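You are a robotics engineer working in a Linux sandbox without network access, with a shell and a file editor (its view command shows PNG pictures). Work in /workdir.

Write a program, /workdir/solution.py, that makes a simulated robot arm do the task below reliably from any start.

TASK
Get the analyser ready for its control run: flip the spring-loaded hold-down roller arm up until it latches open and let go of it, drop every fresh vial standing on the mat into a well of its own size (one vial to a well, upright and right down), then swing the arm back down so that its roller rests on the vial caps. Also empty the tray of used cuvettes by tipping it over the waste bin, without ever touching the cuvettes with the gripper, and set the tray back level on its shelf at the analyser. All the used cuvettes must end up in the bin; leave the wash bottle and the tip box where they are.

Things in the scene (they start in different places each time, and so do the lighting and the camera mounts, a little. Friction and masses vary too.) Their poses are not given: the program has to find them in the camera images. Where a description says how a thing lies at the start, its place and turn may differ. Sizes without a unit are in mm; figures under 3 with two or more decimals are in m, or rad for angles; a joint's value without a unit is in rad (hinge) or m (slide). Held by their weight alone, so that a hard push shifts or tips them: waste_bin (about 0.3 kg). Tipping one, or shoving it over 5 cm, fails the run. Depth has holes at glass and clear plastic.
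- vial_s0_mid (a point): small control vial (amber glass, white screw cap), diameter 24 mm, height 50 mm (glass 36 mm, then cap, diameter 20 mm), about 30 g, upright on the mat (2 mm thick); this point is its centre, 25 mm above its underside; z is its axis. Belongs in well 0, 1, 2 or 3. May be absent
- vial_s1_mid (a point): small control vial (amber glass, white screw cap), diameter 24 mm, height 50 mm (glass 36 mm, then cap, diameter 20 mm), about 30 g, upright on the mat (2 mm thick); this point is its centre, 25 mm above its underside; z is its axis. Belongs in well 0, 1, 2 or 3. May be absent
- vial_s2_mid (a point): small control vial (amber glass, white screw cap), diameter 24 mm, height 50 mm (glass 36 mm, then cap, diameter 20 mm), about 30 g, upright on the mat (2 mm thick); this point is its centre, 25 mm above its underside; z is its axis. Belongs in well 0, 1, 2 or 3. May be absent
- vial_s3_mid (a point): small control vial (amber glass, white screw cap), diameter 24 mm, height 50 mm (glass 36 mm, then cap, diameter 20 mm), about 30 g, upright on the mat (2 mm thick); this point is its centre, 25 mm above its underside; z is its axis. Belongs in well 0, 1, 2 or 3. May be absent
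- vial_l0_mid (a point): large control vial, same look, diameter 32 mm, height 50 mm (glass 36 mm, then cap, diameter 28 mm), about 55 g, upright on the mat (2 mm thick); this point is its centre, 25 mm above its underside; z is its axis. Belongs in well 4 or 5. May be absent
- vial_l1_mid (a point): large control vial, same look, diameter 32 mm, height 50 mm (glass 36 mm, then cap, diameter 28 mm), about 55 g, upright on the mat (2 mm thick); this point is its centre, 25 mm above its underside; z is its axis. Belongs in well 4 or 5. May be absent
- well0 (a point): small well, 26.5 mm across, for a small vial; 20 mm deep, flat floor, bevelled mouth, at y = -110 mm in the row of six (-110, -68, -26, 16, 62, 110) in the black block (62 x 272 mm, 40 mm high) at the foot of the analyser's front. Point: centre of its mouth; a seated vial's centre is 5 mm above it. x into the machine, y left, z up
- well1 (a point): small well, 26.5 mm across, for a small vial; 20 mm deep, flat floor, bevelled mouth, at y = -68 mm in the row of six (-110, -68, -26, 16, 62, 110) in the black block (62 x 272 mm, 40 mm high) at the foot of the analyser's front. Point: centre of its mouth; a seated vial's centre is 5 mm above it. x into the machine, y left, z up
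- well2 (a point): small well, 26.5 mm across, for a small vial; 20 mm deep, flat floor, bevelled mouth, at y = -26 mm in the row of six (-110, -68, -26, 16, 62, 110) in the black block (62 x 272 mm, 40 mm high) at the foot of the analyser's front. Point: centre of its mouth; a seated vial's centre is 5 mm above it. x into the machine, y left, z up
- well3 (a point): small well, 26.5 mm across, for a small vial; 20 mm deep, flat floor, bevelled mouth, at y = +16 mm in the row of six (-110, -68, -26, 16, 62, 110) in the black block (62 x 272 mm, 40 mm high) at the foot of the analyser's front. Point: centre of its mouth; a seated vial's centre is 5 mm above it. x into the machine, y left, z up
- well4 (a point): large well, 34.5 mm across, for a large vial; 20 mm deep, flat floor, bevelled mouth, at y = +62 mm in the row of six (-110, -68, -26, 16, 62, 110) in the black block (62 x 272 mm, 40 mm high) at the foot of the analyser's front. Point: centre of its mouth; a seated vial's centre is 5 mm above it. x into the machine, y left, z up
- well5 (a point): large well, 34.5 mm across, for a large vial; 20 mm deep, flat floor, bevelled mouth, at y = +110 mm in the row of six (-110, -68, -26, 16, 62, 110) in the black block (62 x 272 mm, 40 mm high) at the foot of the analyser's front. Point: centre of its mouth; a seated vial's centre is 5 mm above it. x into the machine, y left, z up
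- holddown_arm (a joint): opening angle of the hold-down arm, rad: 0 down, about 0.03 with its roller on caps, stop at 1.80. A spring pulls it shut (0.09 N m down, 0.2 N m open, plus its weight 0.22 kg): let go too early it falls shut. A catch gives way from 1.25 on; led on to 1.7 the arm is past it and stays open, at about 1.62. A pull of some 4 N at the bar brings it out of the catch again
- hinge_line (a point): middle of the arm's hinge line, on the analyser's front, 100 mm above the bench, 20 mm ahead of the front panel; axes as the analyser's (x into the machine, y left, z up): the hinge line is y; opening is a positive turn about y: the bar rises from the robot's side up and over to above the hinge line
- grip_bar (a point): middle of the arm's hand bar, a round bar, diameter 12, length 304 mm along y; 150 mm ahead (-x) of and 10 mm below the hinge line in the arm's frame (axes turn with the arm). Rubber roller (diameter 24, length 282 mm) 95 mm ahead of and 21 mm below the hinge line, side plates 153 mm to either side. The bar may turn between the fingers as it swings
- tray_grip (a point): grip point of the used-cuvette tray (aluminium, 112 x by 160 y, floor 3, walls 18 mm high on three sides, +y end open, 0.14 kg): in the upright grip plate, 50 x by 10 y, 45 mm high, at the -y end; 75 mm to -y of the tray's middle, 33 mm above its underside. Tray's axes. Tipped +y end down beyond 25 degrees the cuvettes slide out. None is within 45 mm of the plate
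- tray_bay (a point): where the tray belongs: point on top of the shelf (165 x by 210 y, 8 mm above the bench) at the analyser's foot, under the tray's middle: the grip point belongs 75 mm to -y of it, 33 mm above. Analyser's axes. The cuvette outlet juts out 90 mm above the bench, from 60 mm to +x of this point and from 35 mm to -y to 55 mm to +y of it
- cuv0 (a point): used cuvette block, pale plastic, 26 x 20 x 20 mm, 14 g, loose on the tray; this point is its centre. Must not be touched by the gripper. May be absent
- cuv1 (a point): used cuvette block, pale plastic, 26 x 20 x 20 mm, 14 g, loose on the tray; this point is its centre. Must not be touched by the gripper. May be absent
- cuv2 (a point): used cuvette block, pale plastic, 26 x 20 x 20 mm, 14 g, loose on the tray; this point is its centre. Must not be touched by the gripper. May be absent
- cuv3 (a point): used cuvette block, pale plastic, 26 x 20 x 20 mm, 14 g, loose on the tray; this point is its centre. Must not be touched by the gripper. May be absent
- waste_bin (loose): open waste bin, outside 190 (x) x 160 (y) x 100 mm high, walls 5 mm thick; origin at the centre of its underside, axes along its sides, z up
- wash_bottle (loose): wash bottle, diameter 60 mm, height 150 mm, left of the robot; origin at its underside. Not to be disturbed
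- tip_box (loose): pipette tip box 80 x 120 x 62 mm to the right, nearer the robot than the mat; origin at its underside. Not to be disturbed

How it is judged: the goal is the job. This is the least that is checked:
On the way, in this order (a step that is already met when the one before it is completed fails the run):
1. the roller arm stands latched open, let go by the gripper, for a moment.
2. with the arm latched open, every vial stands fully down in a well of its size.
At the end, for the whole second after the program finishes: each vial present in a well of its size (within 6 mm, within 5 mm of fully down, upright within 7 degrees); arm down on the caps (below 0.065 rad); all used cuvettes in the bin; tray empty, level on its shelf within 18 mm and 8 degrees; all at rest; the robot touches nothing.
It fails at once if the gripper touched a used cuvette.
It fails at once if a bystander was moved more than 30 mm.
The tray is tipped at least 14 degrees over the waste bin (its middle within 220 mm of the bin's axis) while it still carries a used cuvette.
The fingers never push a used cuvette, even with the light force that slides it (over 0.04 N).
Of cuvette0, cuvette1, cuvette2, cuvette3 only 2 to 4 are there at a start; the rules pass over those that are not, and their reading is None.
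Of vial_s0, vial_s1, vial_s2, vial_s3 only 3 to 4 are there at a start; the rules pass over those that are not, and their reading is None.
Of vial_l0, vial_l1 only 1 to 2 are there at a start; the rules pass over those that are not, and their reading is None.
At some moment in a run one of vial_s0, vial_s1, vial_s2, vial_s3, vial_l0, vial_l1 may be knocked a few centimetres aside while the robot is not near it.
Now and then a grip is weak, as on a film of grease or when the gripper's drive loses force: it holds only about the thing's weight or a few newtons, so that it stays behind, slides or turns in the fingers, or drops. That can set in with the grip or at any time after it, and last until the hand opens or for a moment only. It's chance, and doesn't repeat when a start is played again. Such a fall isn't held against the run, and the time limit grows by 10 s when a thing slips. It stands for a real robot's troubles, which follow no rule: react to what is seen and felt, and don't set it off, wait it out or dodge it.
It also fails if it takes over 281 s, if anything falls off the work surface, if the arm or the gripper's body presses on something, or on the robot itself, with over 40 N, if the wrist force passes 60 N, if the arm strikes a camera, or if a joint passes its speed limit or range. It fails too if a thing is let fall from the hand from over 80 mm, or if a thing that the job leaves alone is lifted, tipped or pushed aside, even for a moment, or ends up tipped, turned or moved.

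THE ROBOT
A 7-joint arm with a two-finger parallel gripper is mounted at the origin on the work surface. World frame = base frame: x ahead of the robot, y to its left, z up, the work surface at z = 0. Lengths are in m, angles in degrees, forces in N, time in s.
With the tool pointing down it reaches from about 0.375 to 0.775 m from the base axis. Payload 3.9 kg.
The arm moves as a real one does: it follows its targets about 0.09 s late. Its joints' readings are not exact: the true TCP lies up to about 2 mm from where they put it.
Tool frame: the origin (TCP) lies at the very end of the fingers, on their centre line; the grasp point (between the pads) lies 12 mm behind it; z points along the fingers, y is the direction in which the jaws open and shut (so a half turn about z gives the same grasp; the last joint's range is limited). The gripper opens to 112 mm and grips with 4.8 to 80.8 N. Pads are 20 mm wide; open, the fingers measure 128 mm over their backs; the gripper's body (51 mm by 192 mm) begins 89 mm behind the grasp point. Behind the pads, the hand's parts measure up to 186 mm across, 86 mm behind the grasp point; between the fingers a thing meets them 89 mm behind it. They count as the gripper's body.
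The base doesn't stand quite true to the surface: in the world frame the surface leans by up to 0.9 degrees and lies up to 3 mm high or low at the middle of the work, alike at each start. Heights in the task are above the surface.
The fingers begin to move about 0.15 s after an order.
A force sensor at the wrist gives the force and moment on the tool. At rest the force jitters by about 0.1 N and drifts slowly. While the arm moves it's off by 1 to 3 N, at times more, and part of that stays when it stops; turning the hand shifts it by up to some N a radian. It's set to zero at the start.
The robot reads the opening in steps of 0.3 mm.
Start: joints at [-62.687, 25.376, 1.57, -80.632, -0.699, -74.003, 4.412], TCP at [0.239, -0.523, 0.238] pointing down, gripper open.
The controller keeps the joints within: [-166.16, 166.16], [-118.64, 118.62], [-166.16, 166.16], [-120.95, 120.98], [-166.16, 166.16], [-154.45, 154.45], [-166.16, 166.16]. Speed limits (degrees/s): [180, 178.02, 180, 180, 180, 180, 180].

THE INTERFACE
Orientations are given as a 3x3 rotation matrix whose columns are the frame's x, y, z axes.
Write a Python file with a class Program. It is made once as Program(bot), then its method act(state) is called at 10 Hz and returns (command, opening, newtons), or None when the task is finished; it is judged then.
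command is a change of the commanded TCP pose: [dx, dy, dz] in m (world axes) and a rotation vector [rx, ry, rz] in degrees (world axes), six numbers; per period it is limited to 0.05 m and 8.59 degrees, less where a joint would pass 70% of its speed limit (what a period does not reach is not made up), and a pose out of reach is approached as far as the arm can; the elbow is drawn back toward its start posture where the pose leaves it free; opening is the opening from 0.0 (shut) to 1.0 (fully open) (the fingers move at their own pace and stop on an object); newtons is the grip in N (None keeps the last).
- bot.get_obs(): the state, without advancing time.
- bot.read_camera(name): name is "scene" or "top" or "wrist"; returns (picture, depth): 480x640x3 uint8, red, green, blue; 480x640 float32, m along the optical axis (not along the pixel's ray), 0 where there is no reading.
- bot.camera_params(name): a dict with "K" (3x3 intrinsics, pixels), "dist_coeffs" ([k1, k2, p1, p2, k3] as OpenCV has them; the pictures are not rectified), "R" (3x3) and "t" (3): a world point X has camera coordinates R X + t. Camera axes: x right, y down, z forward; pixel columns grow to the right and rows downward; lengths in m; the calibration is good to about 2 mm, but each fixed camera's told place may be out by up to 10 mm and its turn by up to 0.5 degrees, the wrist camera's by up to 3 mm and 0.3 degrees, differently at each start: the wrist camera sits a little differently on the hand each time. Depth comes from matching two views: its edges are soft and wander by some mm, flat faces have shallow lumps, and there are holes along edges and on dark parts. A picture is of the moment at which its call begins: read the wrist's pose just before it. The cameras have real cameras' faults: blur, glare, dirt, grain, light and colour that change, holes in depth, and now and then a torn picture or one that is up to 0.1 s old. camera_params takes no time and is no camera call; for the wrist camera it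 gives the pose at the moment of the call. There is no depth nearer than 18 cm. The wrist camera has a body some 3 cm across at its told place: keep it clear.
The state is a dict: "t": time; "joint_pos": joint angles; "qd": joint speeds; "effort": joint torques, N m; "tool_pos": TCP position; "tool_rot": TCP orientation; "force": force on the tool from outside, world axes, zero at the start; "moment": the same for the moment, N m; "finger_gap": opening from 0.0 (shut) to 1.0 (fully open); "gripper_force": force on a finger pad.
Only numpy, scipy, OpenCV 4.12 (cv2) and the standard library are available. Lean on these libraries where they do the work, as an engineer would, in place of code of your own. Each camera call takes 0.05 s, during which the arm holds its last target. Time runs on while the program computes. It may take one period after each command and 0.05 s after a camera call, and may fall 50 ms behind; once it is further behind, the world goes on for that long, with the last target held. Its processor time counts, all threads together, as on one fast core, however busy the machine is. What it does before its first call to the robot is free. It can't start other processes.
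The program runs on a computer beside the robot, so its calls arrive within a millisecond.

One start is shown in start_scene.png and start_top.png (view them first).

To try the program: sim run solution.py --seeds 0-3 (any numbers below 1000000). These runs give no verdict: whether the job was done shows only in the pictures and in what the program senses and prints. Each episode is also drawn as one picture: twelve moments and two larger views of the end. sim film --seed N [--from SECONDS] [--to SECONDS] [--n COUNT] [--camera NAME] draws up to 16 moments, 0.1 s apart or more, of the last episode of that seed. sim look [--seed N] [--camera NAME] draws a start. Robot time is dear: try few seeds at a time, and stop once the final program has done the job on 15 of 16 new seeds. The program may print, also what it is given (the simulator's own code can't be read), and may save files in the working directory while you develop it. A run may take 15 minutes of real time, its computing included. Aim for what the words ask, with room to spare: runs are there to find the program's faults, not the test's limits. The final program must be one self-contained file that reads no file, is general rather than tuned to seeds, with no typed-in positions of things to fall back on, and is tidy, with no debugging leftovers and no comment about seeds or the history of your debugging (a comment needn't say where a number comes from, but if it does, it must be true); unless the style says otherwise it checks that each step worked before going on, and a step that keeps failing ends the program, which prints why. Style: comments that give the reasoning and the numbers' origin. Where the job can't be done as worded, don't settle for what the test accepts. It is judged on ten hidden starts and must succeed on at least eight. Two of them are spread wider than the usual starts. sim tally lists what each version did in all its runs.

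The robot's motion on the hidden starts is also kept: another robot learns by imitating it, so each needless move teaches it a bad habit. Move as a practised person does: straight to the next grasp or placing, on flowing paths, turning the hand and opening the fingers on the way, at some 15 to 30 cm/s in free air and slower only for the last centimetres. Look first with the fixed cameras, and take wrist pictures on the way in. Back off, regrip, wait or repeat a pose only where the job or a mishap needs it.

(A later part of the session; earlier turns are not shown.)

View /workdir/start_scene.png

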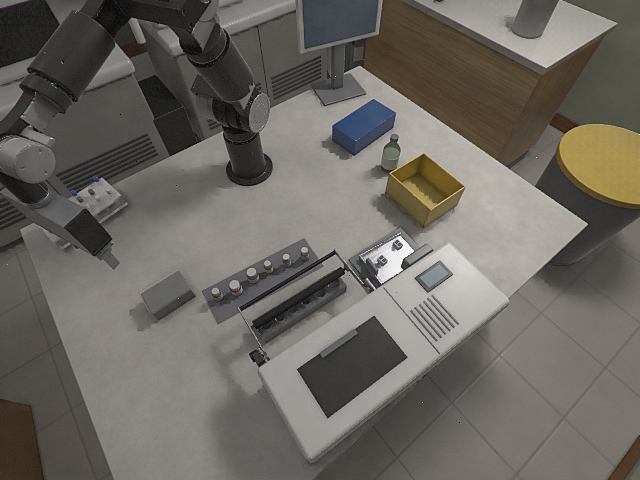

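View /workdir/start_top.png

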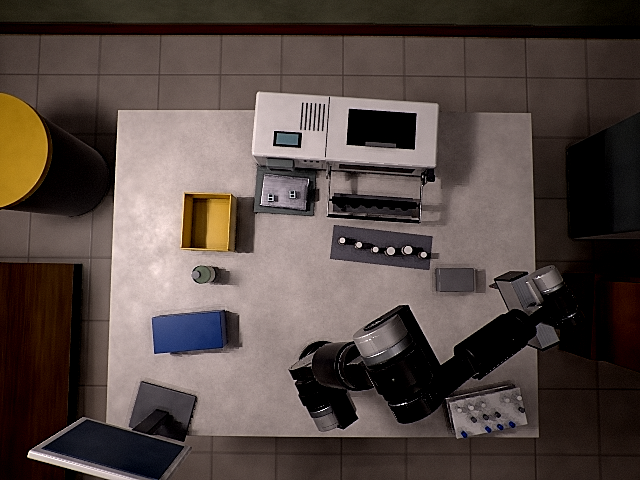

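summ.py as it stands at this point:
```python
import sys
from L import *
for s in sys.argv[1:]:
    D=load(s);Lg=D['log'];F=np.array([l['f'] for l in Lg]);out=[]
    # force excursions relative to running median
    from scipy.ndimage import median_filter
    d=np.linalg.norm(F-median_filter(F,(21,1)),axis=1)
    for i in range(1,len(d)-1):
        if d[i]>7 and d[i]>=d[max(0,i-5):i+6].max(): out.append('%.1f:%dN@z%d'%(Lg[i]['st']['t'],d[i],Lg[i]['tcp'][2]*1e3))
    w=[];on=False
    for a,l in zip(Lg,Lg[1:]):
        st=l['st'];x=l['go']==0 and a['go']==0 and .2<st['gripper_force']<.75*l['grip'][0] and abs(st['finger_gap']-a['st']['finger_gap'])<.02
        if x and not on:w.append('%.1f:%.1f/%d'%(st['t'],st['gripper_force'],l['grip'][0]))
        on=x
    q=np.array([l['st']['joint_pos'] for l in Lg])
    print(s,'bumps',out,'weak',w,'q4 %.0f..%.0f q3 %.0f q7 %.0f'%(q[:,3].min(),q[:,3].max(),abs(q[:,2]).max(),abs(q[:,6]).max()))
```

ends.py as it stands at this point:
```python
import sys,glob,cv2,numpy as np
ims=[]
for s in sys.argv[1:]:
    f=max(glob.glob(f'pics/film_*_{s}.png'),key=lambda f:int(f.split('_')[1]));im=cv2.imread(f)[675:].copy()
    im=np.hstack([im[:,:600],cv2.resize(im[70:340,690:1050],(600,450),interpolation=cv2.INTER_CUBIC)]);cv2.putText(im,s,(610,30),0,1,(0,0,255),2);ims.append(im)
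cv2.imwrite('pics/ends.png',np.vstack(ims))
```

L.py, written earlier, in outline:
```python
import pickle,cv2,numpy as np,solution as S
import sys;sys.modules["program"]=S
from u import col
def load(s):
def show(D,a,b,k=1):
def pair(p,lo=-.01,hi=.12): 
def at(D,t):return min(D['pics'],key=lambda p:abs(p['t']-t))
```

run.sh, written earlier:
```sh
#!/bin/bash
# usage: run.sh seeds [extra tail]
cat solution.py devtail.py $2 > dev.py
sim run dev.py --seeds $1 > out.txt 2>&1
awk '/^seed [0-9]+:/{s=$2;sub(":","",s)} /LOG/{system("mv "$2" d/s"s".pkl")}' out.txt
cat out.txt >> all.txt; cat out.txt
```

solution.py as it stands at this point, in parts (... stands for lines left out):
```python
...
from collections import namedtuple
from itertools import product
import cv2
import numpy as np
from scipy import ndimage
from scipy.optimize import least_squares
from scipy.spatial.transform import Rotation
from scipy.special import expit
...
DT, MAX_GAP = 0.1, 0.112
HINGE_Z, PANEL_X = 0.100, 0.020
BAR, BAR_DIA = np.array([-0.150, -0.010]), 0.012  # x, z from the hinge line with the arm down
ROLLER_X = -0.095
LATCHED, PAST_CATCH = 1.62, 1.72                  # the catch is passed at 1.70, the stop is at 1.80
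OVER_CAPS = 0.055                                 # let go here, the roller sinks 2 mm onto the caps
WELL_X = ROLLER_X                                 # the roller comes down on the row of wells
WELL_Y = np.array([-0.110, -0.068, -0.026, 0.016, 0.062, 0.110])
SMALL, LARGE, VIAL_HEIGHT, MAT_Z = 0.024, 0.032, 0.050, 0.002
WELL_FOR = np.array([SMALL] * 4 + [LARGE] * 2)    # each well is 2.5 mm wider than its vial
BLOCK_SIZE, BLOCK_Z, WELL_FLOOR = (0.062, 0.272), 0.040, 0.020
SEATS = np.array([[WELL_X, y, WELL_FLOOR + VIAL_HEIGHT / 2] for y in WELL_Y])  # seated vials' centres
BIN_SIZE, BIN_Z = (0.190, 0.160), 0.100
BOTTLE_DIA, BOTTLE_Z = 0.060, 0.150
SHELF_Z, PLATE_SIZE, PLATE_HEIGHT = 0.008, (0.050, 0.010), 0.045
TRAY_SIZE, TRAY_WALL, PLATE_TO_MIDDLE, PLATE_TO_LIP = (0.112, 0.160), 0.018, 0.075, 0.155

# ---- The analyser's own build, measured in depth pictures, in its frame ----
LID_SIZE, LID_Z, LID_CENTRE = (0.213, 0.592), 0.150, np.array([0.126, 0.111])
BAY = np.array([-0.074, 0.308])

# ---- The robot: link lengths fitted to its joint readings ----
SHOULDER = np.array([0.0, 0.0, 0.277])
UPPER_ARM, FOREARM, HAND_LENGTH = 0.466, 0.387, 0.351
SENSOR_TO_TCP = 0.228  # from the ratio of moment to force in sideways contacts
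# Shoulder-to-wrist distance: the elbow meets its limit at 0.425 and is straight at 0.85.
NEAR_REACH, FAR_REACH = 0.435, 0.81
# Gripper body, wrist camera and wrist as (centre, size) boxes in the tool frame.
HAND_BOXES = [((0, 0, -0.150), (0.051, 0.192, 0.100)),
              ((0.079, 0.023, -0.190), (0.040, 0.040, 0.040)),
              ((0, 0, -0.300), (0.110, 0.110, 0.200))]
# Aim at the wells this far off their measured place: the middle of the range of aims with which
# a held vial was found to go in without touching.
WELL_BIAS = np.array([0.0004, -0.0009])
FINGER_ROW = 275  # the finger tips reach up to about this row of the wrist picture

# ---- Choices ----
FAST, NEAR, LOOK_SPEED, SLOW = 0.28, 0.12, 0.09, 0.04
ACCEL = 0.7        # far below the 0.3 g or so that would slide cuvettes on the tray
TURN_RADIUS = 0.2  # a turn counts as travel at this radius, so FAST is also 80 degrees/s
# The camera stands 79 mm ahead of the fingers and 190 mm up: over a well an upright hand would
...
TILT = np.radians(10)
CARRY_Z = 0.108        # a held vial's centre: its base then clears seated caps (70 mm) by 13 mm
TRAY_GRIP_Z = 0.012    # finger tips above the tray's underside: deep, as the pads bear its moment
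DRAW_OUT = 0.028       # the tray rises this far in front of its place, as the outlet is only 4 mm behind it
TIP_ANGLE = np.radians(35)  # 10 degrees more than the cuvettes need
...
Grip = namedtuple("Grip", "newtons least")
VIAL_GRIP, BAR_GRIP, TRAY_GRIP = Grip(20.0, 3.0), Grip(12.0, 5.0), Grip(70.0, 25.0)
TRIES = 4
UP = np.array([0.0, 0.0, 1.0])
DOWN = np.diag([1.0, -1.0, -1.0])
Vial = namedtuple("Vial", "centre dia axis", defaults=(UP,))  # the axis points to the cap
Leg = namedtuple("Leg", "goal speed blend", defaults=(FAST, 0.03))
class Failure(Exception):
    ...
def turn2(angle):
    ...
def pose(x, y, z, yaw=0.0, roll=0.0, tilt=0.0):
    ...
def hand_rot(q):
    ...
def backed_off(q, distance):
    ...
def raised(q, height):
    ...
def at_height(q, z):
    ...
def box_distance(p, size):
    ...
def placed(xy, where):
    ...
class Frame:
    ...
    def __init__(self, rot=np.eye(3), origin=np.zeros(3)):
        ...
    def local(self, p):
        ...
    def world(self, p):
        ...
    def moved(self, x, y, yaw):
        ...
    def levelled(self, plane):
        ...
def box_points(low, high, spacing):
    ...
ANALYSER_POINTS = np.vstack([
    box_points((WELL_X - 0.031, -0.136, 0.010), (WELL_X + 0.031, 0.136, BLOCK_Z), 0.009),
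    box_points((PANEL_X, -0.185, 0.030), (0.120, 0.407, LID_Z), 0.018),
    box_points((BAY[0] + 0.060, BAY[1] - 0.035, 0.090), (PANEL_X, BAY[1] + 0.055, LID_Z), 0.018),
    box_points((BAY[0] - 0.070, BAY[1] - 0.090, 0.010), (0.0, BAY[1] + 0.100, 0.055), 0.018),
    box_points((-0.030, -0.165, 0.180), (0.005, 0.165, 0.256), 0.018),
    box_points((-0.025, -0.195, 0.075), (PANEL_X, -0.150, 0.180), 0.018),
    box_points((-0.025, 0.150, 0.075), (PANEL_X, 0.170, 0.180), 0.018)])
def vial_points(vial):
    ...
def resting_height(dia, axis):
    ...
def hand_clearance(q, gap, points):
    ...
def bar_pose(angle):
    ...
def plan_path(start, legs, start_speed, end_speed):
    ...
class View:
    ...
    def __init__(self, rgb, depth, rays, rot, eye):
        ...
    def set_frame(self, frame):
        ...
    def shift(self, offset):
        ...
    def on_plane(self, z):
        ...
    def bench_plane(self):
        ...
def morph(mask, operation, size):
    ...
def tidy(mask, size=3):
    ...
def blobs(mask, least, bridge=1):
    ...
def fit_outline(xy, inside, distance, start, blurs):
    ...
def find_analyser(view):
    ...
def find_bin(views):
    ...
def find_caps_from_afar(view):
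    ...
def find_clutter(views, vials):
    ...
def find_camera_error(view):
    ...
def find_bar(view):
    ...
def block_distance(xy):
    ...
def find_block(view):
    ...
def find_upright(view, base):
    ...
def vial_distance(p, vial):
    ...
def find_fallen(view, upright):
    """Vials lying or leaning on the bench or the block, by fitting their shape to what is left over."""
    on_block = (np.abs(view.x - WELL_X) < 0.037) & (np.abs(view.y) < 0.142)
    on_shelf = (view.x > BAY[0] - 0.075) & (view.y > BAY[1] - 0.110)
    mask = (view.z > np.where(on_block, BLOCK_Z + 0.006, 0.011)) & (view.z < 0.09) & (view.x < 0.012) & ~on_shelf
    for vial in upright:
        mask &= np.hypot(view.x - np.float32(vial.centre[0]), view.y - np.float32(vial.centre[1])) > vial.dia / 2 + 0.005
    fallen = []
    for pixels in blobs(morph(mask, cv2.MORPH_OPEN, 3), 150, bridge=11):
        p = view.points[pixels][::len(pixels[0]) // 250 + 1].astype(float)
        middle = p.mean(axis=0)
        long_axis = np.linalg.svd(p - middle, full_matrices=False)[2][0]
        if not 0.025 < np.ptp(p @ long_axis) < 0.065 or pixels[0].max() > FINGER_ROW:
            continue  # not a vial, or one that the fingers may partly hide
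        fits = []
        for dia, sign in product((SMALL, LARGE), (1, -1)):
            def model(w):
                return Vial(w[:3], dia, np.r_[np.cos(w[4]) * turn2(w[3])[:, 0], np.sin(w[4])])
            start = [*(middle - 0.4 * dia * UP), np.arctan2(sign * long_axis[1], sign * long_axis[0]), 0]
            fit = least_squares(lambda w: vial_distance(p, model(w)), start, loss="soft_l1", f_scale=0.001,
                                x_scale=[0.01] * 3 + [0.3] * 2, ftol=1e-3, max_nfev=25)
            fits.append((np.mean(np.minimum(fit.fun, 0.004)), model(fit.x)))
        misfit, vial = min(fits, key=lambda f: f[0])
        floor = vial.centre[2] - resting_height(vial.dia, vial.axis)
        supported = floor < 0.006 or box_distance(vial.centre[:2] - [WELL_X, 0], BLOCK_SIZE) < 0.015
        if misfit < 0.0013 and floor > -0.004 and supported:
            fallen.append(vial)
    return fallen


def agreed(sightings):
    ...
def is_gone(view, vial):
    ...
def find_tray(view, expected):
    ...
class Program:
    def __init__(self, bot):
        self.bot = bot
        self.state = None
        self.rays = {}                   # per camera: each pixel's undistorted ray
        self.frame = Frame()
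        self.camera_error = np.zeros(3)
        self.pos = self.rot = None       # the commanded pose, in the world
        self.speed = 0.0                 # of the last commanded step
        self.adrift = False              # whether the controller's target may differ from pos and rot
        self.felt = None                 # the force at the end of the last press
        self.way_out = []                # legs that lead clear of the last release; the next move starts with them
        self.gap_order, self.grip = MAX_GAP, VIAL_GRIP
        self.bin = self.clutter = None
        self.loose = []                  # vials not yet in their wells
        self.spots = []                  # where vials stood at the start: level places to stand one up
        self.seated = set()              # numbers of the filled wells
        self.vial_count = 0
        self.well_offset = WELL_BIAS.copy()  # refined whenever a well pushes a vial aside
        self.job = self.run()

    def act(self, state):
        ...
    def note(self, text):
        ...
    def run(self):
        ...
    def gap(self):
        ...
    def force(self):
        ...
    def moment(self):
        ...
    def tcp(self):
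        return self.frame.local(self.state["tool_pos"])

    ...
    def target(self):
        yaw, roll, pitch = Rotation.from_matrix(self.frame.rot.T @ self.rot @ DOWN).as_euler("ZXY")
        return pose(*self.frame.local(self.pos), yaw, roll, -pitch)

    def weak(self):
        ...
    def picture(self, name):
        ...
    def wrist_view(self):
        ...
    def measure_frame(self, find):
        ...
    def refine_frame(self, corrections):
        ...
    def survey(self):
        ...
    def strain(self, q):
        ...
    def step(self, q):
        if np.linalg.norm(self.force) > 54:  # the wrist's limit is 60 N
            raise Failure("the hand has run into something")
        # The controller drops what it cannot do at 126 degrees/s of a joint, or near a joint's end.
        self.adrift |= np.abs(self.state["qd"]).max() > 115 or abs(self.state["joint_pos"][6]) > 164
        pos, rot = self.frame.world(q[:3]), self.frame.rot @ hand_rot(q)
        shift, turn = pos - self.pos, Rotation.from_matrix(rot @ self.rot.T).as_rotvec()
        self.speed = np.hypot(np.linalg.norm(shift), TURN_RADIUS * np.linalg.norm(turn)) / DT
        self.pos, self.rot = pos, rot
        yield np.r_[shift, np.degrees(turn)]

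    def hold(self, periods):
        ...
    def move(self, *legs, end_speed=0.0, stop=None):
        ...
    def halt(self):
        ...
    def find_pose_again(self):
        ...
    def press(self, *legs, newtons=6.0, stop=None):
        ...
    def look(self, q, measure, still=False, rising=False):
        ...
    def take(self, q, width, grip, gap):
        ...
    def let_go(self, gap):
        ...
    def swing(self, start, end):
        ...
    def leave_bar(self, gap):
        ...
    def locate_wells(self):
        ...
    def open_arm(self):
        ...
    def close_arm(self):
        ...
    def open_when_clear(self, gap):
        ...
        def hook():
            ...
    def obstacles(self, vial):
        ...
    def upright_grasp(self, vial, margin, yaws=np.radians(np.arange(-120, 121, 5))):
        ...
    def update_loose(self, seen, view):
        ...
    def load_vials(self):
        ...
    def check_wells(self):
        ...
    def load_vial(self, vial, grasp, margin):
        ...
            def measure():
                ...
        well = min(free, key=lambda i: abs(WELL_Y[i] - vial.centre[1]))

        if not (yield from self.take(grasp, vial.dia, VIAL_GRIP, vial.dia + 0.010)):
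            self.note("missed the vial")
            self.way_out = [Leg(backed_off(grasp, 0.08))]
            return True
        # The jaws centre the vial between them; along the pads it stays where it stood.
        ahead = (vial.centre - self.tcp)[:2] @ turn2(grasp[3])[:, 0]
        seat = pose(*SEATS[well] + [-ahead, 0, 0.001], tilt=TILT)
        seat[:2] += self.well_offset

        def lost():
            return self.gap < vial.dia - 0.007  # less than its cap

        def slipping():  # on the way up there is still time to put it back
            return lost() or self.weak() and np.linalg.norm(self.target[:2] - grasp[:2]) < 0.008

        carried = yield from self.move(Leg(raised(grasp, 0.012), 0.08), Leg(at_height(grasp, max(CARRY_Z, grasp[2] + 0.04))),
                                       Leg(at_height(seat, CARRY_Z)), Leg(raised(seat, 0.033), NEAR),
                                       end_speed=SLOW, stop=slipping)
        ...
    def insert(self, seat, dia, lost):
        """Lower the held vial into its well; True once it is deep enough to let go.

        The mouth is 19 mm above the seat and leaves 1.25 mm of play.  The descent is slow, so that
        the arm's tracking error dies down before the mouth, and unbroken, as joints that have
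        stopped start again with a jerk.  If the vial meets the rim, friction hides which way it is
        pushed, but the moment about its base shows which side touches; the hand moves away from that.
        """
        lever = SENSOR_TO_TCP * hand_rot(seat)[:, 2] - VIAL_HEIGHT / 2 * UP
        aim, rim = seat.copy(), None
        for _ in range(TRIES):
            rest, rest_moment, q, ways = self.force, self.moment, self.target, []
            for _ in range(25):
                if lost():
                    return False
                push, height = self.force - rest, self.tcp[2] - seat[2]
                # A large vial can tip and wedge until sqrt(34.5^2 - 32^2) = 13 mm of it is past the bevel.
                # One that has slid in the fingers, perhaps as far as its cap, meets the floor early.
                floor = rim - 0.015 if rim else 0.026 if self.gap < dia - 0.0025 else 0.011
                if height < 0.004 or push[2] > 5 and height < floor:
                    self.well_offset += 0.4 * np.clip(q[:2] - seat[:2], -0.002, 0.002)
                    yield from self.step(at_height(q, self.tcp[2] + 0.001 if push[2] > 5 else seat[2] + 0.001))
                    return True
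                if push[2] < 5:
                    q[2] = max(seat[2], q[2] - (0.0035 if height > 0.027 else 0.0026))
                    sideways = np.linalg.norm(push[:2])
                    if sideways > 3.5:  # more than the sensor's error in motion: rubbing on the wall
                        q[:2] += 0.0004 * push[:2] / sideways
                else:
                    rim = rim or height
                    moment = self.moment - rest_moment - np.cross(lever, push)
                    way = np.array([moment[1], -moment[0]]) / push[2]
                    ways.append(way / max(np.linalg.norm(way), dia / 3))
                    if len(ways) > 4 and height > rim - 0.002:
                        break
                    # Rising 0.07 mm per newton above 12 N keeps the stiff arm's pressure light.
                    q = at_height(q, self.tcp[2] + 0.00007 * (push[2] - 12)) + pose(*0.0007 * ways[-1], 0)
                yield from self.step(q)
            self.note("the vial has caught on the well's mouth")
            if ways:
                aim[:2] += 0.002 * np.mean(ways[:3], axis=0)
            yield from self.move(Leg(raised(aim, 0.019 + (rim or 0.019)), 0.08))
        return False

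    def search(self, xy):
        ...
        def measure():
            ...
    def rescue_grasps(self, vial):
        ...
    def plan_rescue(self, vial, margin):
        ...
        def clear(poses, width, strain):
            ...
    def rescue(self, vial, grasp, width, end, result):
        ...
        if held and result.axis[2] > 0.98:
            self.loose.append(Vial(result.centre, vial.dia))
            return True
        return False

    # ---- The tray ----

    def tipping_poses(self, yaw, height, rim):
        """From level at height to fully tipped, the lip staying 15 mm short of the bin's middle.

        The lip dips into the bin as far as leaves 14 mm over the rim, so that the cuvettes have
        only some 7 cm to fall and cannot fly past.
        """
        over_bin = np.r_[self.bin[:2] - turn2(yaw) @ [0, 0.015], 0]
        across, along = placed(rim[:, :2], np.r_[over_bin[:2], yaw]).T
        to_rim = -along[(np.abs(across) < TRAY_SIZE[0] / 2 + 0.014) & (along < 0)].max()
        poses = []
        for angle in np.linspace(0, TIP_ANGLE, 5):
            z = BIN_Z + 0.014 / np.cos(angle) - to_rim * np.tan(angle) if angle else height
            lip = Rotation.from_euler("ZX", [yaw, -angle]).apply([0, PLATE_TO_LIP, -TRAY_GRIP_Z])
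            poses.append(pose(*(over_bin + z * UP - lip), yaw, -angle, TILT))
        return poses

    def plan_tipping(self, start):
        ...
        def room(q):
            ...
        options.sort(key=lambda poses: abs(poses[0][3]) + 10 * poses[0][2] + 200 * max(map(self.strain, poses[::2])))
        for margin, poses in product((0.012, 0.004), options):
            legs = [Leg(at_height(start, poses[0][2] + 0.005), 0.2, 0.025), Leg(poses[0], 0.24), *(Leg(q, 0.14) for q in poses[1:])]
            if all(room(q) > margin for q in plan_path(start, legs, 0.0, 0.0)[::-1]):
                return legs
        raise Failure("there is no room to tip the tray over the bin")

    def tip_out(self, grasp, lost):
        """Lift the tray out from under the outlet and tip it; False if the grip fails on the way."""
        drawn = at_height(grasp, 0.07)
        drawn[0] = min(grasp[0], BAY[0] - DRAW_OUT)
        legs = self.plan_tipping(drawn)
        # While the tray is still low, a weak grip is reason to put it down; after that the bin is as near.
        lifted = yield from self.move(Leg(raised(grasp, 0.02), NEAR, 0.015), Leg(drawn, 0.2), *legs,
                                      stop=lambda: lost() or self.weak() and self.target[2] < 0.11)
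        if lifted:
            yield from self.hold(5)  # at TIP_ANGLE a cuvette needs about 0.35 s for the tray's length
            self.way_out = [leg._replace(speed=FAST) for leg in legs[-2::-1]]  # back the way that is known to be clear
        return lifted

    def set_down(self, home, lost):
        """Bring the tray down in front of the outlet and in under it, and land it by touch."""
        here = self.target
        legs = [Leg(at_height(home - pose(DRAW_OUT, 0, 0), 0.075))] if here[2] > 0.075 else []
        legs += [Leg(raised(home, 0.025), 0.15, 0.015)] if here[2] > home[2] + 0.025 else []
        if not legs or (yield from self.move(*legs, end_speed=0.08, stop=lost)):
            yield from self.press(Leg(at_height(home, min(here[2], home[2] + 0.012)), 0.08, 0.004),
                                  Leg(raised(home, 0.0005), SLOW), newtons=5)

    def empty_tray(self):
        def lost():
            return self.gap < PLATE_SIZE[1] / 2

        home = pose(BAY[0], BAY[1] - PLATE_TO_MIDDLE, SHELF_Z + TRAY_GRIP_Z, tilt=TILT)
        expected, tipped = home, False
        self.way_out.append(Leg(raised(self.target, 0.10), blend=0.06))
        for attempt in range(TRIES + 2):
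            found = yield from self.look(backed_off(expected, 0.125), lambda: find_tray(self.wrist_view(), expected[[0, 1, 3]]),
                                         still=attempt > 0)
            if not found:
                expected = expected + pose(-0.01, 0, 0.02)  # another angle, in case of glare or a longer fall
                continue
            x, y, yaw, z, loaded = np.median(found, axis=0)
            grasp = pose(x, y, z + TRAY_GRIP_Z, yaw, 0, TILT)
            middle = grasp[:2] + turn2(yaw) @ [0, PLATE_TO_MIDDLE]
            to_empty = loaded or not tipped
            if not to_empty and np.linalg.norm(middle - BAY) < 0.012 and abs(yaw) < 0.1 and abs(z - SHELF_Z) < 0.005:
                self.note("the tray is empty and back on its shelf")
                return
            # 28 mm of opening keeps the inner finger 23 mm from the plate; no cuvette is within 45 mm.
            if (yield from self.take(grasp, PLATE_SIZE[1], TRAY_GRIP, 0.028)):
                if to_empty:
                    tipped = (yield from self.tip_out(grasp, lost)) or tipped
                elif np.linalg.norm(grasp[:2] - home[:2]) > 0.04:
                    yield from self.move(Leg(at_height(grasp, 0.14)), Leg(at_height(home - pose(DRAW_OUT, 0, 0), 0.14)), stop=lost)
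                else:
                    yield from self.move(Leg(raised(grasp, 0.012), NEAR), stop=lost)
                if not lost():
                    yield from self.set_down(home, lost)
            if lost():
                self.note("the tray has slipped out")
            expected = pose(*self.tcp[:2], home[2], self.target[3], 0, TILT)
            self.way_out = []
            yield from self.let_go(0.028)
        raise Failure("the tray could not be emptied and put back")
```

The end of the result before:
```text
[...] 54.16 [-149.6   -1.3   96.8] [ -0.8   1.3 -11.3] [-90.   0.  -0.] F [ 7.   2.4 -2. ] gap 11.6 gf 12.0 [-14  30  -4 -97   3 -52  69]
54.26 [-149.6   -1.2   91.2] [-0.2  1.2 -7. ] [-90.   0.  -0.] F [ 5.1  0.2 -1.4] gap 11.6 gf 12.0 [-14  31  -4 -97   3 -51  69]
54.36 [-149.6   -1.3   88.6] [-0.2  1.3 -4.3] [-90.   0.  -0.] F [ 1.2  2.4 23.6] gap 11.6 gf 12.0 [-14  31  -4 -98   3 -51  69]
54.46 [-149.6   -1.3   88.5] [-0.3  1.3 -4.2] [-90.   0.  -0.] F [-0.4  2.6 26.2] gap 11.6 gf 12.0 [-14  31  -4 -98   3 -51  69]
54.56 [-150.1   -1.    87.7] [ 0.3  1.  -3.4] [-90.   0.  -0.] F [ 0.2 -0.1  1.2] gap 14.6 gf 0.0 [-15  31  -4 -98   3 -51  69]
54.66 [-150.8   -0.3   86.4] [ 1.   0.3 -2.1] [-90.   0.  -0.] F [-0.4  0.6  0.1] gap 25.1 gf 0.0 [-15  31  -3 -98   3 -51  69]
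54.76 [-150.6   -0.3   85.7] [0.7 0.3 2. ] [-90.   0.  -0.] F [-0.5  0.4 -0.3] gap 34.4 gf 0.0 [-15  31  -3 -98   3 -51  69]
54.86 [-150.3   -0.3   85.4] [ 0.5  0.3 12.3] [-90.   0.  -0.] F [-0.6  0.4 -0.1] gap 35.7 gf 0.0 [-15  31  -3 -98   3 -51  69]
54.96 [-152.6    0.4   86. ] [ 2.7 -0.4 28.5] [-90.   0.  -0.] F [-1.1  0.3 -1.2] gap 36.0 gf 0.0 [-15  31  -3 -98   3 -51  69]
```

```bash
cd /workdir && cat > e6.py <<'E'
exec(open('ed.py').read())
rep('''        ahead = (vial.centre - self.tcp)[:2] @ turn2(grasp[3])[:, 0]
''','''        ahead = (vial.centre - self.tcp + [0, CAMERA_BIAS_Y, 0])[:2] @ turn2(grasp[3])[:, 0]
''')
span("# Aim at the wells this far","FINGER_ROW",'''# Aim at the wells this far off their measured place: the middle of the range of aims with which a
# held vial was found to go in without touching.  The y part holds for the vials' places too.
WELL_BIAS_X, CAMERA_BIAS_Y = 0.0004, -0.0009
''')
rep("self.well_offset = WELL_BIAS.copy()  # refined whenever a well pushes a vial aside","self.well_offset = np.array([WELL_BIAS_X, CAMERA_BIAS_Y])  # refined when a well pushes a vial aside\n        self.sag = 0.0                   # how far the held tray has slid down; the hand goes that much higher\n        self.slack = False               # whether the grip on the tray was slack a period ago")
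rep("if height < 0.004 or push[2] > 5 and height < floor:","if height < (0.004 if rim else 0.007) or push[2] > 5 and height < floor:")
rep("else seat[2] + 0.001))","else seat[2] + 0.002))")
rep('return self.frame.local(self.state["tool_pos"])','return self.frame.local(self.state["tool_pos"]) - self.sag * UP')
rep("return pose(*self.frame.local(self.pos), yaw, roll, -pitch)","return raised(pose(*self.frame.local(self.pos), yaw, roll, -pitch), -self.sag)")
rep("pos, rot = self.frame.world(q[:3]), self.frame.rot @ hand_rot(q)","pos, rot = self.frame.world(q[:3] + self.sag * UP), self.frame.rot @ hand_rot(q)")
rep('''    def tipping_poses(self''','''    def tray_lost(self):
        """Watch the held tray; True once it is gone.

        Whenever the grip has slackened, a wrist picture shows how far the tray's floor has sunk,
        so that the tray, rather than the hand, keeps its distance from the rim and the shelf.
        """
        if self.gap < PLATE_SIZE[1] / 2:
            return True
        was_slack, self.slack = self.slack, self.state["gripper_force"] < 0.8 * TRAY_GRIP.newtons
        if self.slack or was_slack:
            now = self.bot.get_obs()
            tray = Frame(now["tool_rot"] @ hand_rot(pose(0, 0, 0, tilt=TILT)).T, now["tool_pos"])
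            view = self.picture("wrist").set_frame(tray)
            floor = view.z[(np.abs(view.x) < 0.045) & (np.abs(view.y - PLATE_TO_MIDDLE) < 0.05) & (view.z > -PLATE_HEIGHT)]
            if len(floor) > 1000:  # the lower part of these points: cuvettes may stand on the floor
                self.sag = max(0.0, TRAY_FLOOR - TRAY_GRIP_Z - np.percentile(floor, 30))
        return False

    def tipping_poses(self''')
rep("TRAY_SIZE, TRAY_WALL, PLATE_TO_MIDDLE, PLATE_TO_LIP = (0.112, 0.160), 0.018, 0.075, 0.155","TRAY_SIZE, TRAY_FLOOR, TRAY_WALL = (0.112, 0.160), 0.003, 0.018\nPLATE_TO_MIDDLE, PLATE_TO_LIP = 0.075, 0.155")
rep("def tip_out(self, grasp, lost):","def tip_out(self, grasp):")
rep("stop=lambda: lost() or self.weak() and self.target[2] < 0.11)","stop=lambda: self.tray_lost() or self.weak() and self.target[2] < 0.11)")
rep('''            yield from self.hold(5)  # at TIP_ANGLE a cuvette needs about 0.35 s for the tray's length
''','''            for _ in range(5):  # at TIP_ANGLE a cuvette needs about 0.35 s for the tray's length
                if not self.tray_lost():
                    yield from self.step(legs[-1].goal)
''')
rep("def set_down(self, home, lost):","def set_down(self, home):")
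rep("end_speed=0.08, stop=lost)):","end_speed=0.08, stop=self.tray_lost)):")
rep('''        def lost():
            return self.gap < PLATE_SIZE[1] / 2

''','')
span("                if to_empty:\n","        raise Failure(\"the tray could not",'''                if to_empty:
                    tipped = (yield from self.tip_out(grasp)) or tipped
                elif np.linalg.norm(grasp[:2] - home[:2]) > 0.04:
                    yield from self.move(Leg(at_height(grasp, 0.14)), Leg(at_height(home - pose(DRAW_OUT, 0, 0), 0.14)),
                                         stop=self.tray_lost)
                else:
                    yield from self.move(Leg(raised(grasp, 0.012), NEAR), stop=self.tray_lost)
                if not self.tray_lost():
                    yield from self.set_down(home)
                if self.gap < PLATE_SIZE[1] / 2:
                    self.note("the tray has slipped out")
            expected = pose(*self.tcp[:2], home[2], self.target[3], 0, TILT)
            self.way_out, self.sag = [], 0.0
            yield from self.let_go(0.028)
''')
save()
E
python3 e6.py; cat > exp7.py <<'E'
_Q=Program
class Program(_Q):
    n=0; left=0; last=0
    def load_vials(s):
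        yield from ()
    def open_arm(s):
        found = yield from s.look(raised(bar_pose(0), 0.07), lambda: s.measure_frame(find_bar)); s.refine_frame(found)
    def close_arm(s):
        yield from ()
    def act(s,st):
        r=super().act(st)
        if r is None: return r
        if s.grip is TRAY_GRIP and s.gap_order==0:
            if s.n==0 and s.tcp[1]>.26: s.n=1; s.left=1+int(abs(s.bin[0])*1000)%2; s.N=(8,20)[int(s.bin[1]*1000)%2]; print('INJECT',s.left,s.N,st['t'])
        if s.sag!=s.last: s.last=s.sag; print('SAG %.1f %.1f'%(st['t'],s.sag*1e3),st['gripper_force'])
        if s.left: s.left-=1; return r[0],r[1],s.N
        return r
E
./run.sh 30,31,33,34 exp7.py; python3 summ.py 30 31 33 34; python3 ends.py 30 31 33 34
```

```text
seed 30: ran (16.18 s, 0.18 s of it while the program computed)
  peaks (forces smoothed over 0.04 s; joint_speed as a share of its limit): {'wrist_N': 3.57, 'joint_speed': 0.44}
  printed:
    LOG d/r668164478.pkl
      0.0 s  found the analyser, the bin and 6 vials
    INJECT 1 8 7.3333
    SAG 7.4 2.0 8.009809479117393
    SAG 7.6 1.9 69.99959349632263
    SAG 13.0 0.0 69.99918043613434
     14.8 s  the tray is empty and back on its shelf
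     14.8 s  done
seed 31: ran (15.83 s, 0.18 s of it while the program computed)
  peaks (forces smoothed over 0.04 s; joint_speed as a share of its limit): {'wrist_N': 3.11, 'joint_speed': 0.43}
  printed:
    LOG d/r668155902.pkl
      0.0 s  found the analyser, the bin and 5 vials
    INJECT 2 20 7.5333
    SAG 7.6 1.9 19.991568624973297
    SAG 7.8 1.9 19.99122217297554
    SAG 7.9 1.8 69.99108999967575
    SAG 12.7 0.0 69.99963641166687
     14.5 s  the tray is empty and back on its shelf
     14.5 s  done
seed 33: ran (15.18 s, 0.18 s of it while the program computed)
  peaks (forces smoothed over 0.04 s; joint_speed as a share of its limit): {'wrist_N': 3.23, 'joint_speed': 0.42}
  printed:
    LOG d/r668170717.pkl
      0.0 s  found the analyser, the bin and 6 vials
    INJECT 1 20 7.5333
    SAG 7.6 1.8 19.992007613182068
    SAG 7.8 1.7 69.99237701296806
    SAG 12.0 0.0 70.00030606985092
     13.8 s  the tray is empty and back on its shelf
     13.8 s  done
seed 34: ran (15.78 s, 0.18 s of it while the program computed)
  peaks (forces smoothed over 0.04 s; joint_speed as a share of its limit): {'wrist_N': 3.51, 'joint_speed': 0.43}
  printed:
    LOG d/r668155849.pkl
      0.0 s  found the analyser, the bin and 6 vials
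    INJECT 1 20 7.5333
    SAG 7.6 1.7 19.992306008934975
    SAG 7.8 1.6 67.62752518057823
    SAG 12.6 0.0 66.42285972833633
     14.4 s  the tray is empty and back on its shelf
     14.4 s  done
seed 30 drawn, picture: /workdir/pics/film_73_30.png
seed 31 drawn, picture: /workdir/pics/film_73_31.png
seed 33 drawn, picture: /workdir/pics/film_73_33.png
seed 34 drawn, picture: /workdir/pics/film_73_34.png
4 run
30 bumps [] weak ['7.4:8.0/70'] q4 -112..-75 q3 13 q7 63
31 bumps [] weak ['7.6:20.0/70'] q4 -105..-68 q3 15 q7 74
33 bumps [] weak ['7.6:20.0/70'] q4 -108..-81 q3 14 q7 78
34 bumps [] weak ['7.6:20.0/70'] q4 -113..-81 q3 15 q7 75
```

```bash
cd /workdir && cat > e7.py <<'E'
exec(open('ed.py').read())
span("    def tray_lost(self)","    def tipping_poses",'''    def measure_sag(self):
        """See how far the held tray has slid down the pads, so that it, not the hand, keeps to the path."""
        now = self.bot.get_obs()
        tray = Frame(now["tool_rot"] @ hand_rot(pose(0, 0, 0, tilt=TILT)).T, now["tool_pos"])
        view = self.picture("wrist").set_frame(tray)
        floor = view.z[(np.abs(view.x) < 0.045) & (np.abs(view.y - PLATE_TO_MIDDLE) < 0.05) & (view.z > -PLATE_HEIGHT)]
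        if len(floor) > 1000:
            # The lower points, as cuvettes may stand on the floor; the first 2 mm are measuring error.
            self.sag = max(0.0, TRAY_FLOOR - TRAY_GRIP_Z - np.percentile(floor, 30) - 0.002)

    def tray_lost(self):
        """Watch the held tray, looking at it while the grip is slack and just after; True once it is gone."""
        if self.gap < PLATE_SIZE[1] / 2:
            return True
        was_slack, self.slack = self.slack, self.state["gripper_force"] < 0.8 * TRAY_GRIP.newtons
        if self.slack or was_slack:
            self.measure_sag()
        return False

''')
span("        # While the tray is still low","    def set_down",'''        # While the tray is still low, a weak grip is reason to put it down; after that the bin is as near.
        if not (yield from self.move(Leg(raised(grasp, 0.02), NEAR, 0.015), Leg(drawn, 0.2), *legs[:2], end_speed=0.08,
                                     stop=lambda: self.tray_lost() or self.weak() and self.target[2] < 0.11)):
            return False
        self.measure_sag()  # on greasy pads it can slide with no sign in the pad force
        if not (yield from self.move(*legs[2:], stop=self.tray_lost)):
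            return False
        yield from self.hold(4)  # at TIP_ANGLE a cuvette needs about 0.35 s for the tray's length
        self.measure_sag()
        self.way_out = [leg._replace(speed=FAST) for leg in legs[-2::-1]]  # back the way that is known to be clear
        return True

''')
save()
E
python3 e7.py
cat > exp7.py <<'E'
_Q=Program
class Program(_Q):
    n=0; left=0; last=0
    def load_vials(s):
        yield from ()
    def open_arm(s):
        found = yield from s.look(raised(bar_pose(0), 0.07), lambda: s.measure_frame(find_bar)); s.refine_frame(found)
    def close_arm(s):
        yield from ()
    def take(s,q,*a):
        # grip higher up the plate, as if the tray had slid
        up=(.012,.02)[int(s.bin[1]*1000)%2] if s.n==0 else 0; s.n+=1; print('HIGH',up)
        ok=yield from super().take(raised(q,up),*a); return ok
    def act(s,st):
        r=super().act(st)
        if s.sag!=s.last: s.last=s.sag; print('SAG %.1f %.1f'%(st['t'],s.sag*1e3),st['gripper_force'])
        return r
E
sed -i 's/ok=yield from super().take(raised(q,up),\*a); return ok/ok=yield from super().take(raised(q,up),*a); s.slack=True; s.measure_sag(); s.slack=False; return ok/' exp7.py
./run.sh 30,31,33 exp7.py; python3 summ.py 30 31 33;python3 -c "
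from L import *
D=load(33);show(D,6.5,13,1)"
```

```text
seed 30: ran (16.68 s, 0.13 s of it while the program computed)
  peaks (forces smoothed over 0.04 s; joint_speed as a share of its limit): {'wrist_N': 3.18, 'joint_speed': 0.44}
  printed:
    LOG d/r734568860.pkl
      0.0 s  found the analyser, the bin and 6 vials
    HIGH 0.012
    SAG 6.7 10.5 69.990895986557
    SAG 9.0 10.7 70.00006556510925
    SAG 10.6 10.9 70.00080227851868
    SAG 13.6 0.0 70.00054121017456
     15.3 s  the tray is empty and back on its shelf
     15.3 s  done
seed 31: ran (15.59 s, 0.14 s of it while the program computed)
  peaks (forces smoothed over 0.04 s; joint_speed as a share of its limit): {'wrist_N': 2.81, 'joint_speed': 0.42}
  printed:
    LOG d/r734586045.pkl
      0.0 s  found the analyser, the bin and 5 vials
    HIGH 0.02
    SAG 6.3 19.4 70.00589489936829
    SAG 8.2 19.4 70.00976800918579
    SAG 9.8 19.7 69.9992823600769
    SAG 12.5 0.0 70.00374555587769
     14.2 s  the tray is empty and back on its shelf
     14.2 s  done
seed 33: ran (14.99 s, 0.14 s of it while the program computed)
  peaks (forces smoothed over 0.04 s; joint_speed as a share of its limit): {'wrist_N': 2.85, 'joint_speed': 0.42}
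  printed:
    LOG d/r734817620.pkl
      0.0 s  found the analyser, the bin and 6 vials
    HIGH 0.02
    SAG 6.3 19.2 69.96997117996216
    SAG 7.9 19.3 69.98051047325134
    SAG 9.5 19.6 69.99982953071594
    SAG 11.9 0.0 70.00447154045105
     13.6 s  the tray is empty and back on its shelf
     13.6 s  done
seed 30 drawn, picture: /workdir/pics/film_76_30.png
seed 31 drawn, picture: /workdir/pics/film_76_31.png
seed 33 drawn, picture: /workdir/pics/film_76_33.png
3 run
30 bumps [] weak [] q4 -112..-74 q3 13 q7 63
31 bumps [] weak [] q4 -104..-67 q3 15 q7 74
33 bumps [] weak [] q4 -107..-81 q3 14 q7 78
6.54 [-72.7 234.5  23.9] [-5.   0.2 21.3] [-0.  0. 10.] F [-0.7 -1.2 -3.3] gap 9.6 gf 70.0 [   9   32    4 -106   -9  -32   22]
6.64 [-75.6 234.1  32.5] [-10.2   0.6  21.8] [-0.  0. 10.] F [-1.2 -1.3 -2.9] gap 9.6 gf 70.0 [   9   31    4 -106   -8  -34   22]
6.74 [-76.9 234.9  46.8] [-18.4  -0.3  21.9] [-0.  0. 10.] F [ 0.3 -0.6 -1.6] gap 9.6 gf 70.0 [   9   29    4 -106   -8  -35   21]
6.84 [-85.1 235.   59.1] [-16.   -0.4  28.2] [-0.  0. 10.] F [-1.2 -1.2 -3.6] gap 9.6 gf 70.0 [  10   27    4 -107   -7  -36   21]
6.94 [-94.7 234.8  74.3] [-7.3 -0.2 32.6] [-0.  0. 10.] F [-1.4 -1.1 -3.5] gap 9.6 gf 70.0 [  10   25    3 -107   -6  -37   21]
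7.04 [-101.7  234.4   92.1] [-0.7  1.3 34.2] [-0.  0. 10.] F [-1.9 -2.3 -2.3] gap 9.6 gf 70.0 [  10   23    3 -107   -6  -39   20]
7.14 [-103.8  234.3  111.1] [-2.2 10.6 27.7] [-0.  0. 10.] F [-2.2 -1.7 -2.5] gap 9.6 gf 70.0 [  11   22    3 -106   -5  -42   20]
7.24 [-104.   236.8  129.2] [-8.9 25.4 11.8] [-0. -0. 10.] F [-0.1 -2.4 -1.3] gap 9.6 gf 70.0 [  11   20    3 -105   -5  -45   20]
7.34 [-107.8  247.5  139.9] [-13.7  36.1   0.4] [-0.  0. 10.] F [-1.1 -2.8 -1.4] gap 9.6 gf 70.0 [  12   19    3 -105   -5  -46   21]
7.44 [-113.4  267.7  143.2] [-16.8  37.8  -3.7] [-0.  0. 10.] F [-0.8 -1.8 -2.9] gap 9.6 gf 70.0 [  15   19    3 -105   -5  -46   24]
7.54 [-121.5  290.   142.9] [-17.3  37.3  -4.1] [-0.  0. 10.] F [-1.2 -1.6 -2.8] gap 9.6 gf 70.0 [  18   19    3 -105   -6  -46   27]
7.64 [-130.7  312.2  141.7] [-16.7  36.6  -3.8] [-0.  0. 10.] F [-1.  -2.  -1.9] gap 9.6 gf 70.0 [  21   19    3 -105   -7  -46   30]
7.74 [-139.2  334.4  141.6] [-14.9  31.   -4.2] [-0.  0. 10.] F [-0.2 -0.8 -2.3] gap 9.6 gf 70.0 [  23   19    3 -105   -7  -46   33]
7.84 [-147.8  355.   142. ] [-10.4  20.8  -5. ] [ 0.  0. 10.] F [-1.2 -0.4 -2.7] gap 9.6 gf 70.0 [  26   19    3 -105   -8  -46   36]
7.94 [-155.2  370.4  142. ] [-2.9  7.1 -3. ] [-0. -4. 10.] F [-1.7 -0.1 -2.2] gap 9.6 gf 70.0 [  28   19    3 -105   -8  -47   38]
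8.09 [-159.7  375.9  141.4] [1.6 3.4 0.6] [ 0. -7. 10.] F [-1.5 -2.8 -2.5] gap 9.6 gf 70.0 [  30   19    2 -105  -10  -48   41]
8.19 [-158.8  375.9  143.4] [0.6 5.6 2.5] [  0. -11.  10.] F [-0.9 -1.9 -2.7] gap 9.6 gf 70.0 [  33   20    1 -103  -13  -51   44]
8.29 [-159.1  378.8  146. ] [0.9 5.5 5.3] [ -0. -15.  10.] F [-1.  -1.  -2.3] gap 9.6 gf 70.0 [  35   22    1 -101  -16  -54   47]
8.39 [-159.4  381.6  150. ] [1.2 5.9 6.9] [ -0. -18.  10.] F [-0.7 -0.3 -2.7] gap 9.6 gf 70.0 [ 38  24   0 -99 -18 -58  49]
8.49 [-159.4  384.6  155.3] [1.2 6.7 6.8] [  0. -21.  10.] F [-0.8 -0.3 -2.3] gap 9.6 gf 70.0 [ 40  25   0 -97 -20 -62  51]
8.59 [-159.3  388.   160.9] [1.1 7.6 6.1] [ -0. -25.  10.] F [-0.7 -0.  -1.7] gap 9.6 gf 70.0 [ 42  27  -1 -94 -22 -65  53]
8.69 [-159.3  391.9  166.1] [1.1 8.5 5.3] [  0. -28.  10.] F [ 0.  -0.6 -2.8] gap 9.6 gf 70.0 [ 43  29  -1 -92 -24 -69  54]
8.79 [-159.2  396.4  171. ] [1.1 9.2 4.6] [  0. -32.  10.] F [-1.1 -0.4 -2.2] gap 9.6 gf 70.0 [ 45  30  -1 -90 -25 -73  55]
8.89 [-159.2  401.3  175.3] [1.  8.2 3.1] [  0. -34.  10.] F [-0.9  0.5 -1.7] gap 9.6 gf 70.0 [ 47  33  -1 -87 -27 -77  56]
8.99 [-159.2  406.7  178.5] [1.1 4.1 0.8] [ -0. -35.  10.] F [-0.7  0.5 -2.3] gap 9.6 gf 70.0 [ 48  35  -1 -84 -28 -80  57]
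9.09 [-159.5  410.7  179.8] [ 1.3  0.1 -0.4] [ -0. -35.  10.] F [-0.6  1.  -1.8] gap 9.6 gf 70.0 [ 49  36  -1 -83 -29 -82  57]
9.19 [-159.2  411.3  180.3] [ 1.  -0.6 -0.9] [ -0. -35.  10.] F [-0.7  0.7 -2.6] gap 9.6 gf 70.0 [ 49  37  -2 -82 -29 -83  57]
9.29 [-158.4  410.3  181. ] [ 0.2  0.5 -1.7] [ -0. -35.  10.] F [-0.9  0.2 -2.4] gap 9.6 gf 70.0 [ 49  37  -2 -82 -29 -83  57]
9.39 [-157.6  409.5  181.7] [-0.6  1.2 -2.4] [ -0. -35.  10.] F [-0.8  0.1 -2.3] gap 9.6 gf 70.0 [ 50  37  -2 -82 -29 -83  57]
9.49 [-157.1  409.2  181.6] [-1.1  0.2 -3.4] [ -0. -34.  10.] F [-0.6  0.1 -2.5] gap 9.6 gf 70.0 [ 50  37  -2 -82 -29 -83  57]
9.64 [-157.8  409.5  180.4] [-0.4 -4.  -5.2] [ -0. -32.  10.] F [-0.8 -0.1 -1.8] gap 9.6 gf 70.0 [ 50  37  -3 -82 -28 -83  56]
9.74 [-158.1  411.3  175. ] [ -0.1 -12.2  -4.9] [ -0. -27.  10.] F [-1.7  0.9 -3.2] gap 9.6 gf 70.0 [ 50  37  -3 -83 -28 -81  56]
9.84 [-159.5  408.9  169.8] [  1.4 -17.6  -7.8] [  0. -21.  10.] F [-0.9  1.  -2.1] gap 9.6 gf 70.0 [ 49  35  -3 -85 -26 -78  55]
9.94 [-159.6  402.7  164. ] [  1.4 -18.6 -12.9] [  0. -14.  10.] F [-1.6  1.4 -1.6] gap 9.6 gf 70.0 [ 48  32  -4 -88 -24 -73  54]
10.04 [-159.6  394.9  156. ] [  1.4 -15.4 -13.8] [-0. -8. 10.] F [-1.8 -0.9 -1.5] gap 9.6 gf 70.0 [ 45  29  -4 -93 -21 -66  52]
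10.14 [-159.6  387.   147. ] [  1.6 -10.2  -8.2] [-0. -3. 10.] F [-1.2  0.  -2.5] gap 9.6 gf 70.0 [ 42  26  -4 -97 -17 -59  48]
10.24 [-158.5  378.6  140.7] [  4.7 -13.4  -3. ] [-0. -1. 10.] F [-1.1 -1.7 -2.6] gap 9.6 gf 70.0 [  38   23   -4 -100  -13  -53   44]
10.34 [-157.   372.7  137.9] [ 11.3 -28.3   0.2] [-0.  0. 10.] F [-2.2 -0.2 -2.5] gap 9.6 gf 70.0 [  35   21   -3 -103   -9  -49   40]
10.44 [-151.9  359.8  137.3] [ 16.3 -40.8   1.7] [-0.  0. 10.] F [-1.7 -0.7 -2.6] gap 9.6 gf 70.0 [  32   21   -3 -104   -7  -47   36]
10.54 [-143.8  340.6  137.4] [ 18.4 -47.2   2.5] [-0.  0. 10.] F [-1.1 -0.8 -1.8] gap 9.6 gf 70.0 [  29   20   -3 -104   -5  -47   32]
10.64 [-135.1  316.7  137.1] [ 19.8 -48.5   3.8] [-0.  0. 10.] F [-0.8 -1.  -1.7] gap 9.6 gf 70.0 [  26   20   -3 -104   -4  -47   28]
10.74 [-126.7  290.3  137.4] [ 19.3 -42.    2.7] [-0.  0. 10.] F [-0.5 -2.1 -2.3] gap 9.6 gf 70.0 [  23   20   -4 -104   -3  -47   24]
10.84 [-116.1  266.4  140.4] [ 13.2 -29.8 -10.3] [-0.  0. 10.] F [-0.4 -2.2 -0.6] gap 9.6 gf 70.0 [  20   20   -4 -103   -2  -46   20]
10.94 [-108.3  247.8  139. ] [  6.3 -13.9 -29.1] [-0.  0. 10.] F [-0.6 -2.  -0.6] gap 9.6 gf 70.0 [  18   21   -4 -103   -2  -46   18]
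11.04 [-100.6  238.6  129.5] [  0.7  -5.4 -45.3] [-0.  0. 10.] F [ 0.3 -1.3 -0.2] gap 9.6 gf 70.0 [  17   22   -4 -103   -1  -44   16]
11.14 [-98.6 236.5 108.9] [  6.8  -3.5 -44.1] [-0.  0. 10.] F [-2.4 -1.5 -1.2] gap 9.6 gf 70.0 [  16   23   -4 -104   -1  -42   16]
11.24 [-96.5 235.4  84.4] [ 14.8  -2.4 -31.1] [ 0.  0. 10.] F [-1.6 -2.  -2.6] gap 9.6 gf 70.0 [  16   26   -4 -105   -1  -39   16]
11.34 [-91.4 232.2  64.3] [ 17.4   0.8 -19.3] [ 0.  0. 10.] F [-2.6 -0.9 -2.5] gap 9.6 gf 70.0 [  16   28   -4 -105   -1  -37   15]
11.44 [-83.  231.1  52. ] [  9.    1.9 -14. ] [ 0.  0. 10.] F [-1.2 -1.1 -2.3] gap 9.6 gf 70.0 [  15   30   -4 -104   -1  -36   15]
11.54 [-75.1 232.2  44.2] [  1.1   0.8 -13. ] [ 0.  0. 10.] F [ 0.3 -0.4 -1.5] gap 9.6 gf 70.0 [  15   31   -4 -104   -1  -35   15]
11.64 [-72.6 233.   38.3] [ -1.4  -0.  -12.1] [ 0.  0. 10.] F [-1.3 -1.5 -1.6] gap 9.6 gf 70.0 [  15   32   -3 -104   -1  -34   15]
11.74 [-71.  233.4  33. ] [ -3.   -0.4 -10.2] [ 0.  0. 10.] F [-1.  -1.2 -1.6] gap 9.6 gf 70.0 [  14   32   -3 -104   -1  -33   15]
11.84 [-72.3 233.1  27.4] [-1.7 -0.1 -6.9] [ 0.  0. 10.] F [-1.6 -1.9 -2.1] gap 9.6 gf 70.0 [  14   33   -3 -104   -1  -33   15]
11.94 [-73.  233.   43.2] [-1.  -0.  -3.1] [ 0.  0. 10.] F [-1.3 -1.6 -1.6] gap 9.6 gf 70.0 [  14   33   -3 -104   -1  -32   15]
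12.04 [-73.4 233.1  41.1] [-0.6 -0.1 -0.9] [ 0.  0. 10.] F [-1.1 -0.9 -1.6] gap 9.6 gf 70.0 [  14   33   -3 -104   -1  -32   15]
12.14 [-73.4 233.3  40.9] [-0.6 -0.3 -0.8] [ 0.  0. 10.] F [-1.2 -1.2 -0.7] gap 12.2 gf 0.0 [  14   33   -3 -104   -1  -32   15]
12.24 [-73.5 233.5  40.8] [-0.5 -0.5 -0.7] [ 0.  0. 10.] F [-0.9 -0.9 -0.5] gap 23.1 gf 0.0 [  14   33   -3 -104    0  -32   15]
12.34 [-73.6 233.6  40.8] [-1.1 -0.6  2.5] [ 0.  0. 10.] F [-1.  -1.5 -0.7] gap 27.4 gf 0.0 [  14   33   -3 -104    0  -32   15]
12.44 [-73.6 233.3  40.8] [-3.  -0.3 12.1] [ 0.  0. 10.] F [-1.  -1.4 -0.7] gap 27.8 gf 0.0 [  14   33   -3 -104    0  -32   15]
12.54 [-75.3 231.2  42.1] [-4.5  1.8 27. ] [ 0.  0. 10.] F [-0.3 -1.7 -1.8] gap 28.1 gf 0.0 [  14   33   -4 -104    0  -32   15]
12.64 [-79.4 230.3  52. ] [-5.   2.7 39.6] [ 0.  0. 10.] F [-1.3 -1.3 -1.6] gap 28.1 gf 0.0 [  15   32   -4 -104    0  -34   15]
12.74 [-84.4 230.4  69.9] [-4.5  2.6 44.2] [ 0.  0. 10.] F [-1.7 -0.7 -1.7] gap 28.1 gf 0.0 [  15   30   -4 -104    0  -36   15]
12.84 [-88.8 230.9  92.8] [-3.3  2.1 37.4] [ 0.  0. 10.] F [-1.  -0.4 -0.7] gap 28.1 gf 0.0 [  15   28   -4 -104    0  -39   15]
12.94 [-92.2 231.6 114.8] [-1.9  1.5 25. ] [ 0.  0. 10.] F [-0.4 -0.8  0.1] gap 28.1 gf 0.0 [  16   25   -5 -103    0  -41   15]
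```

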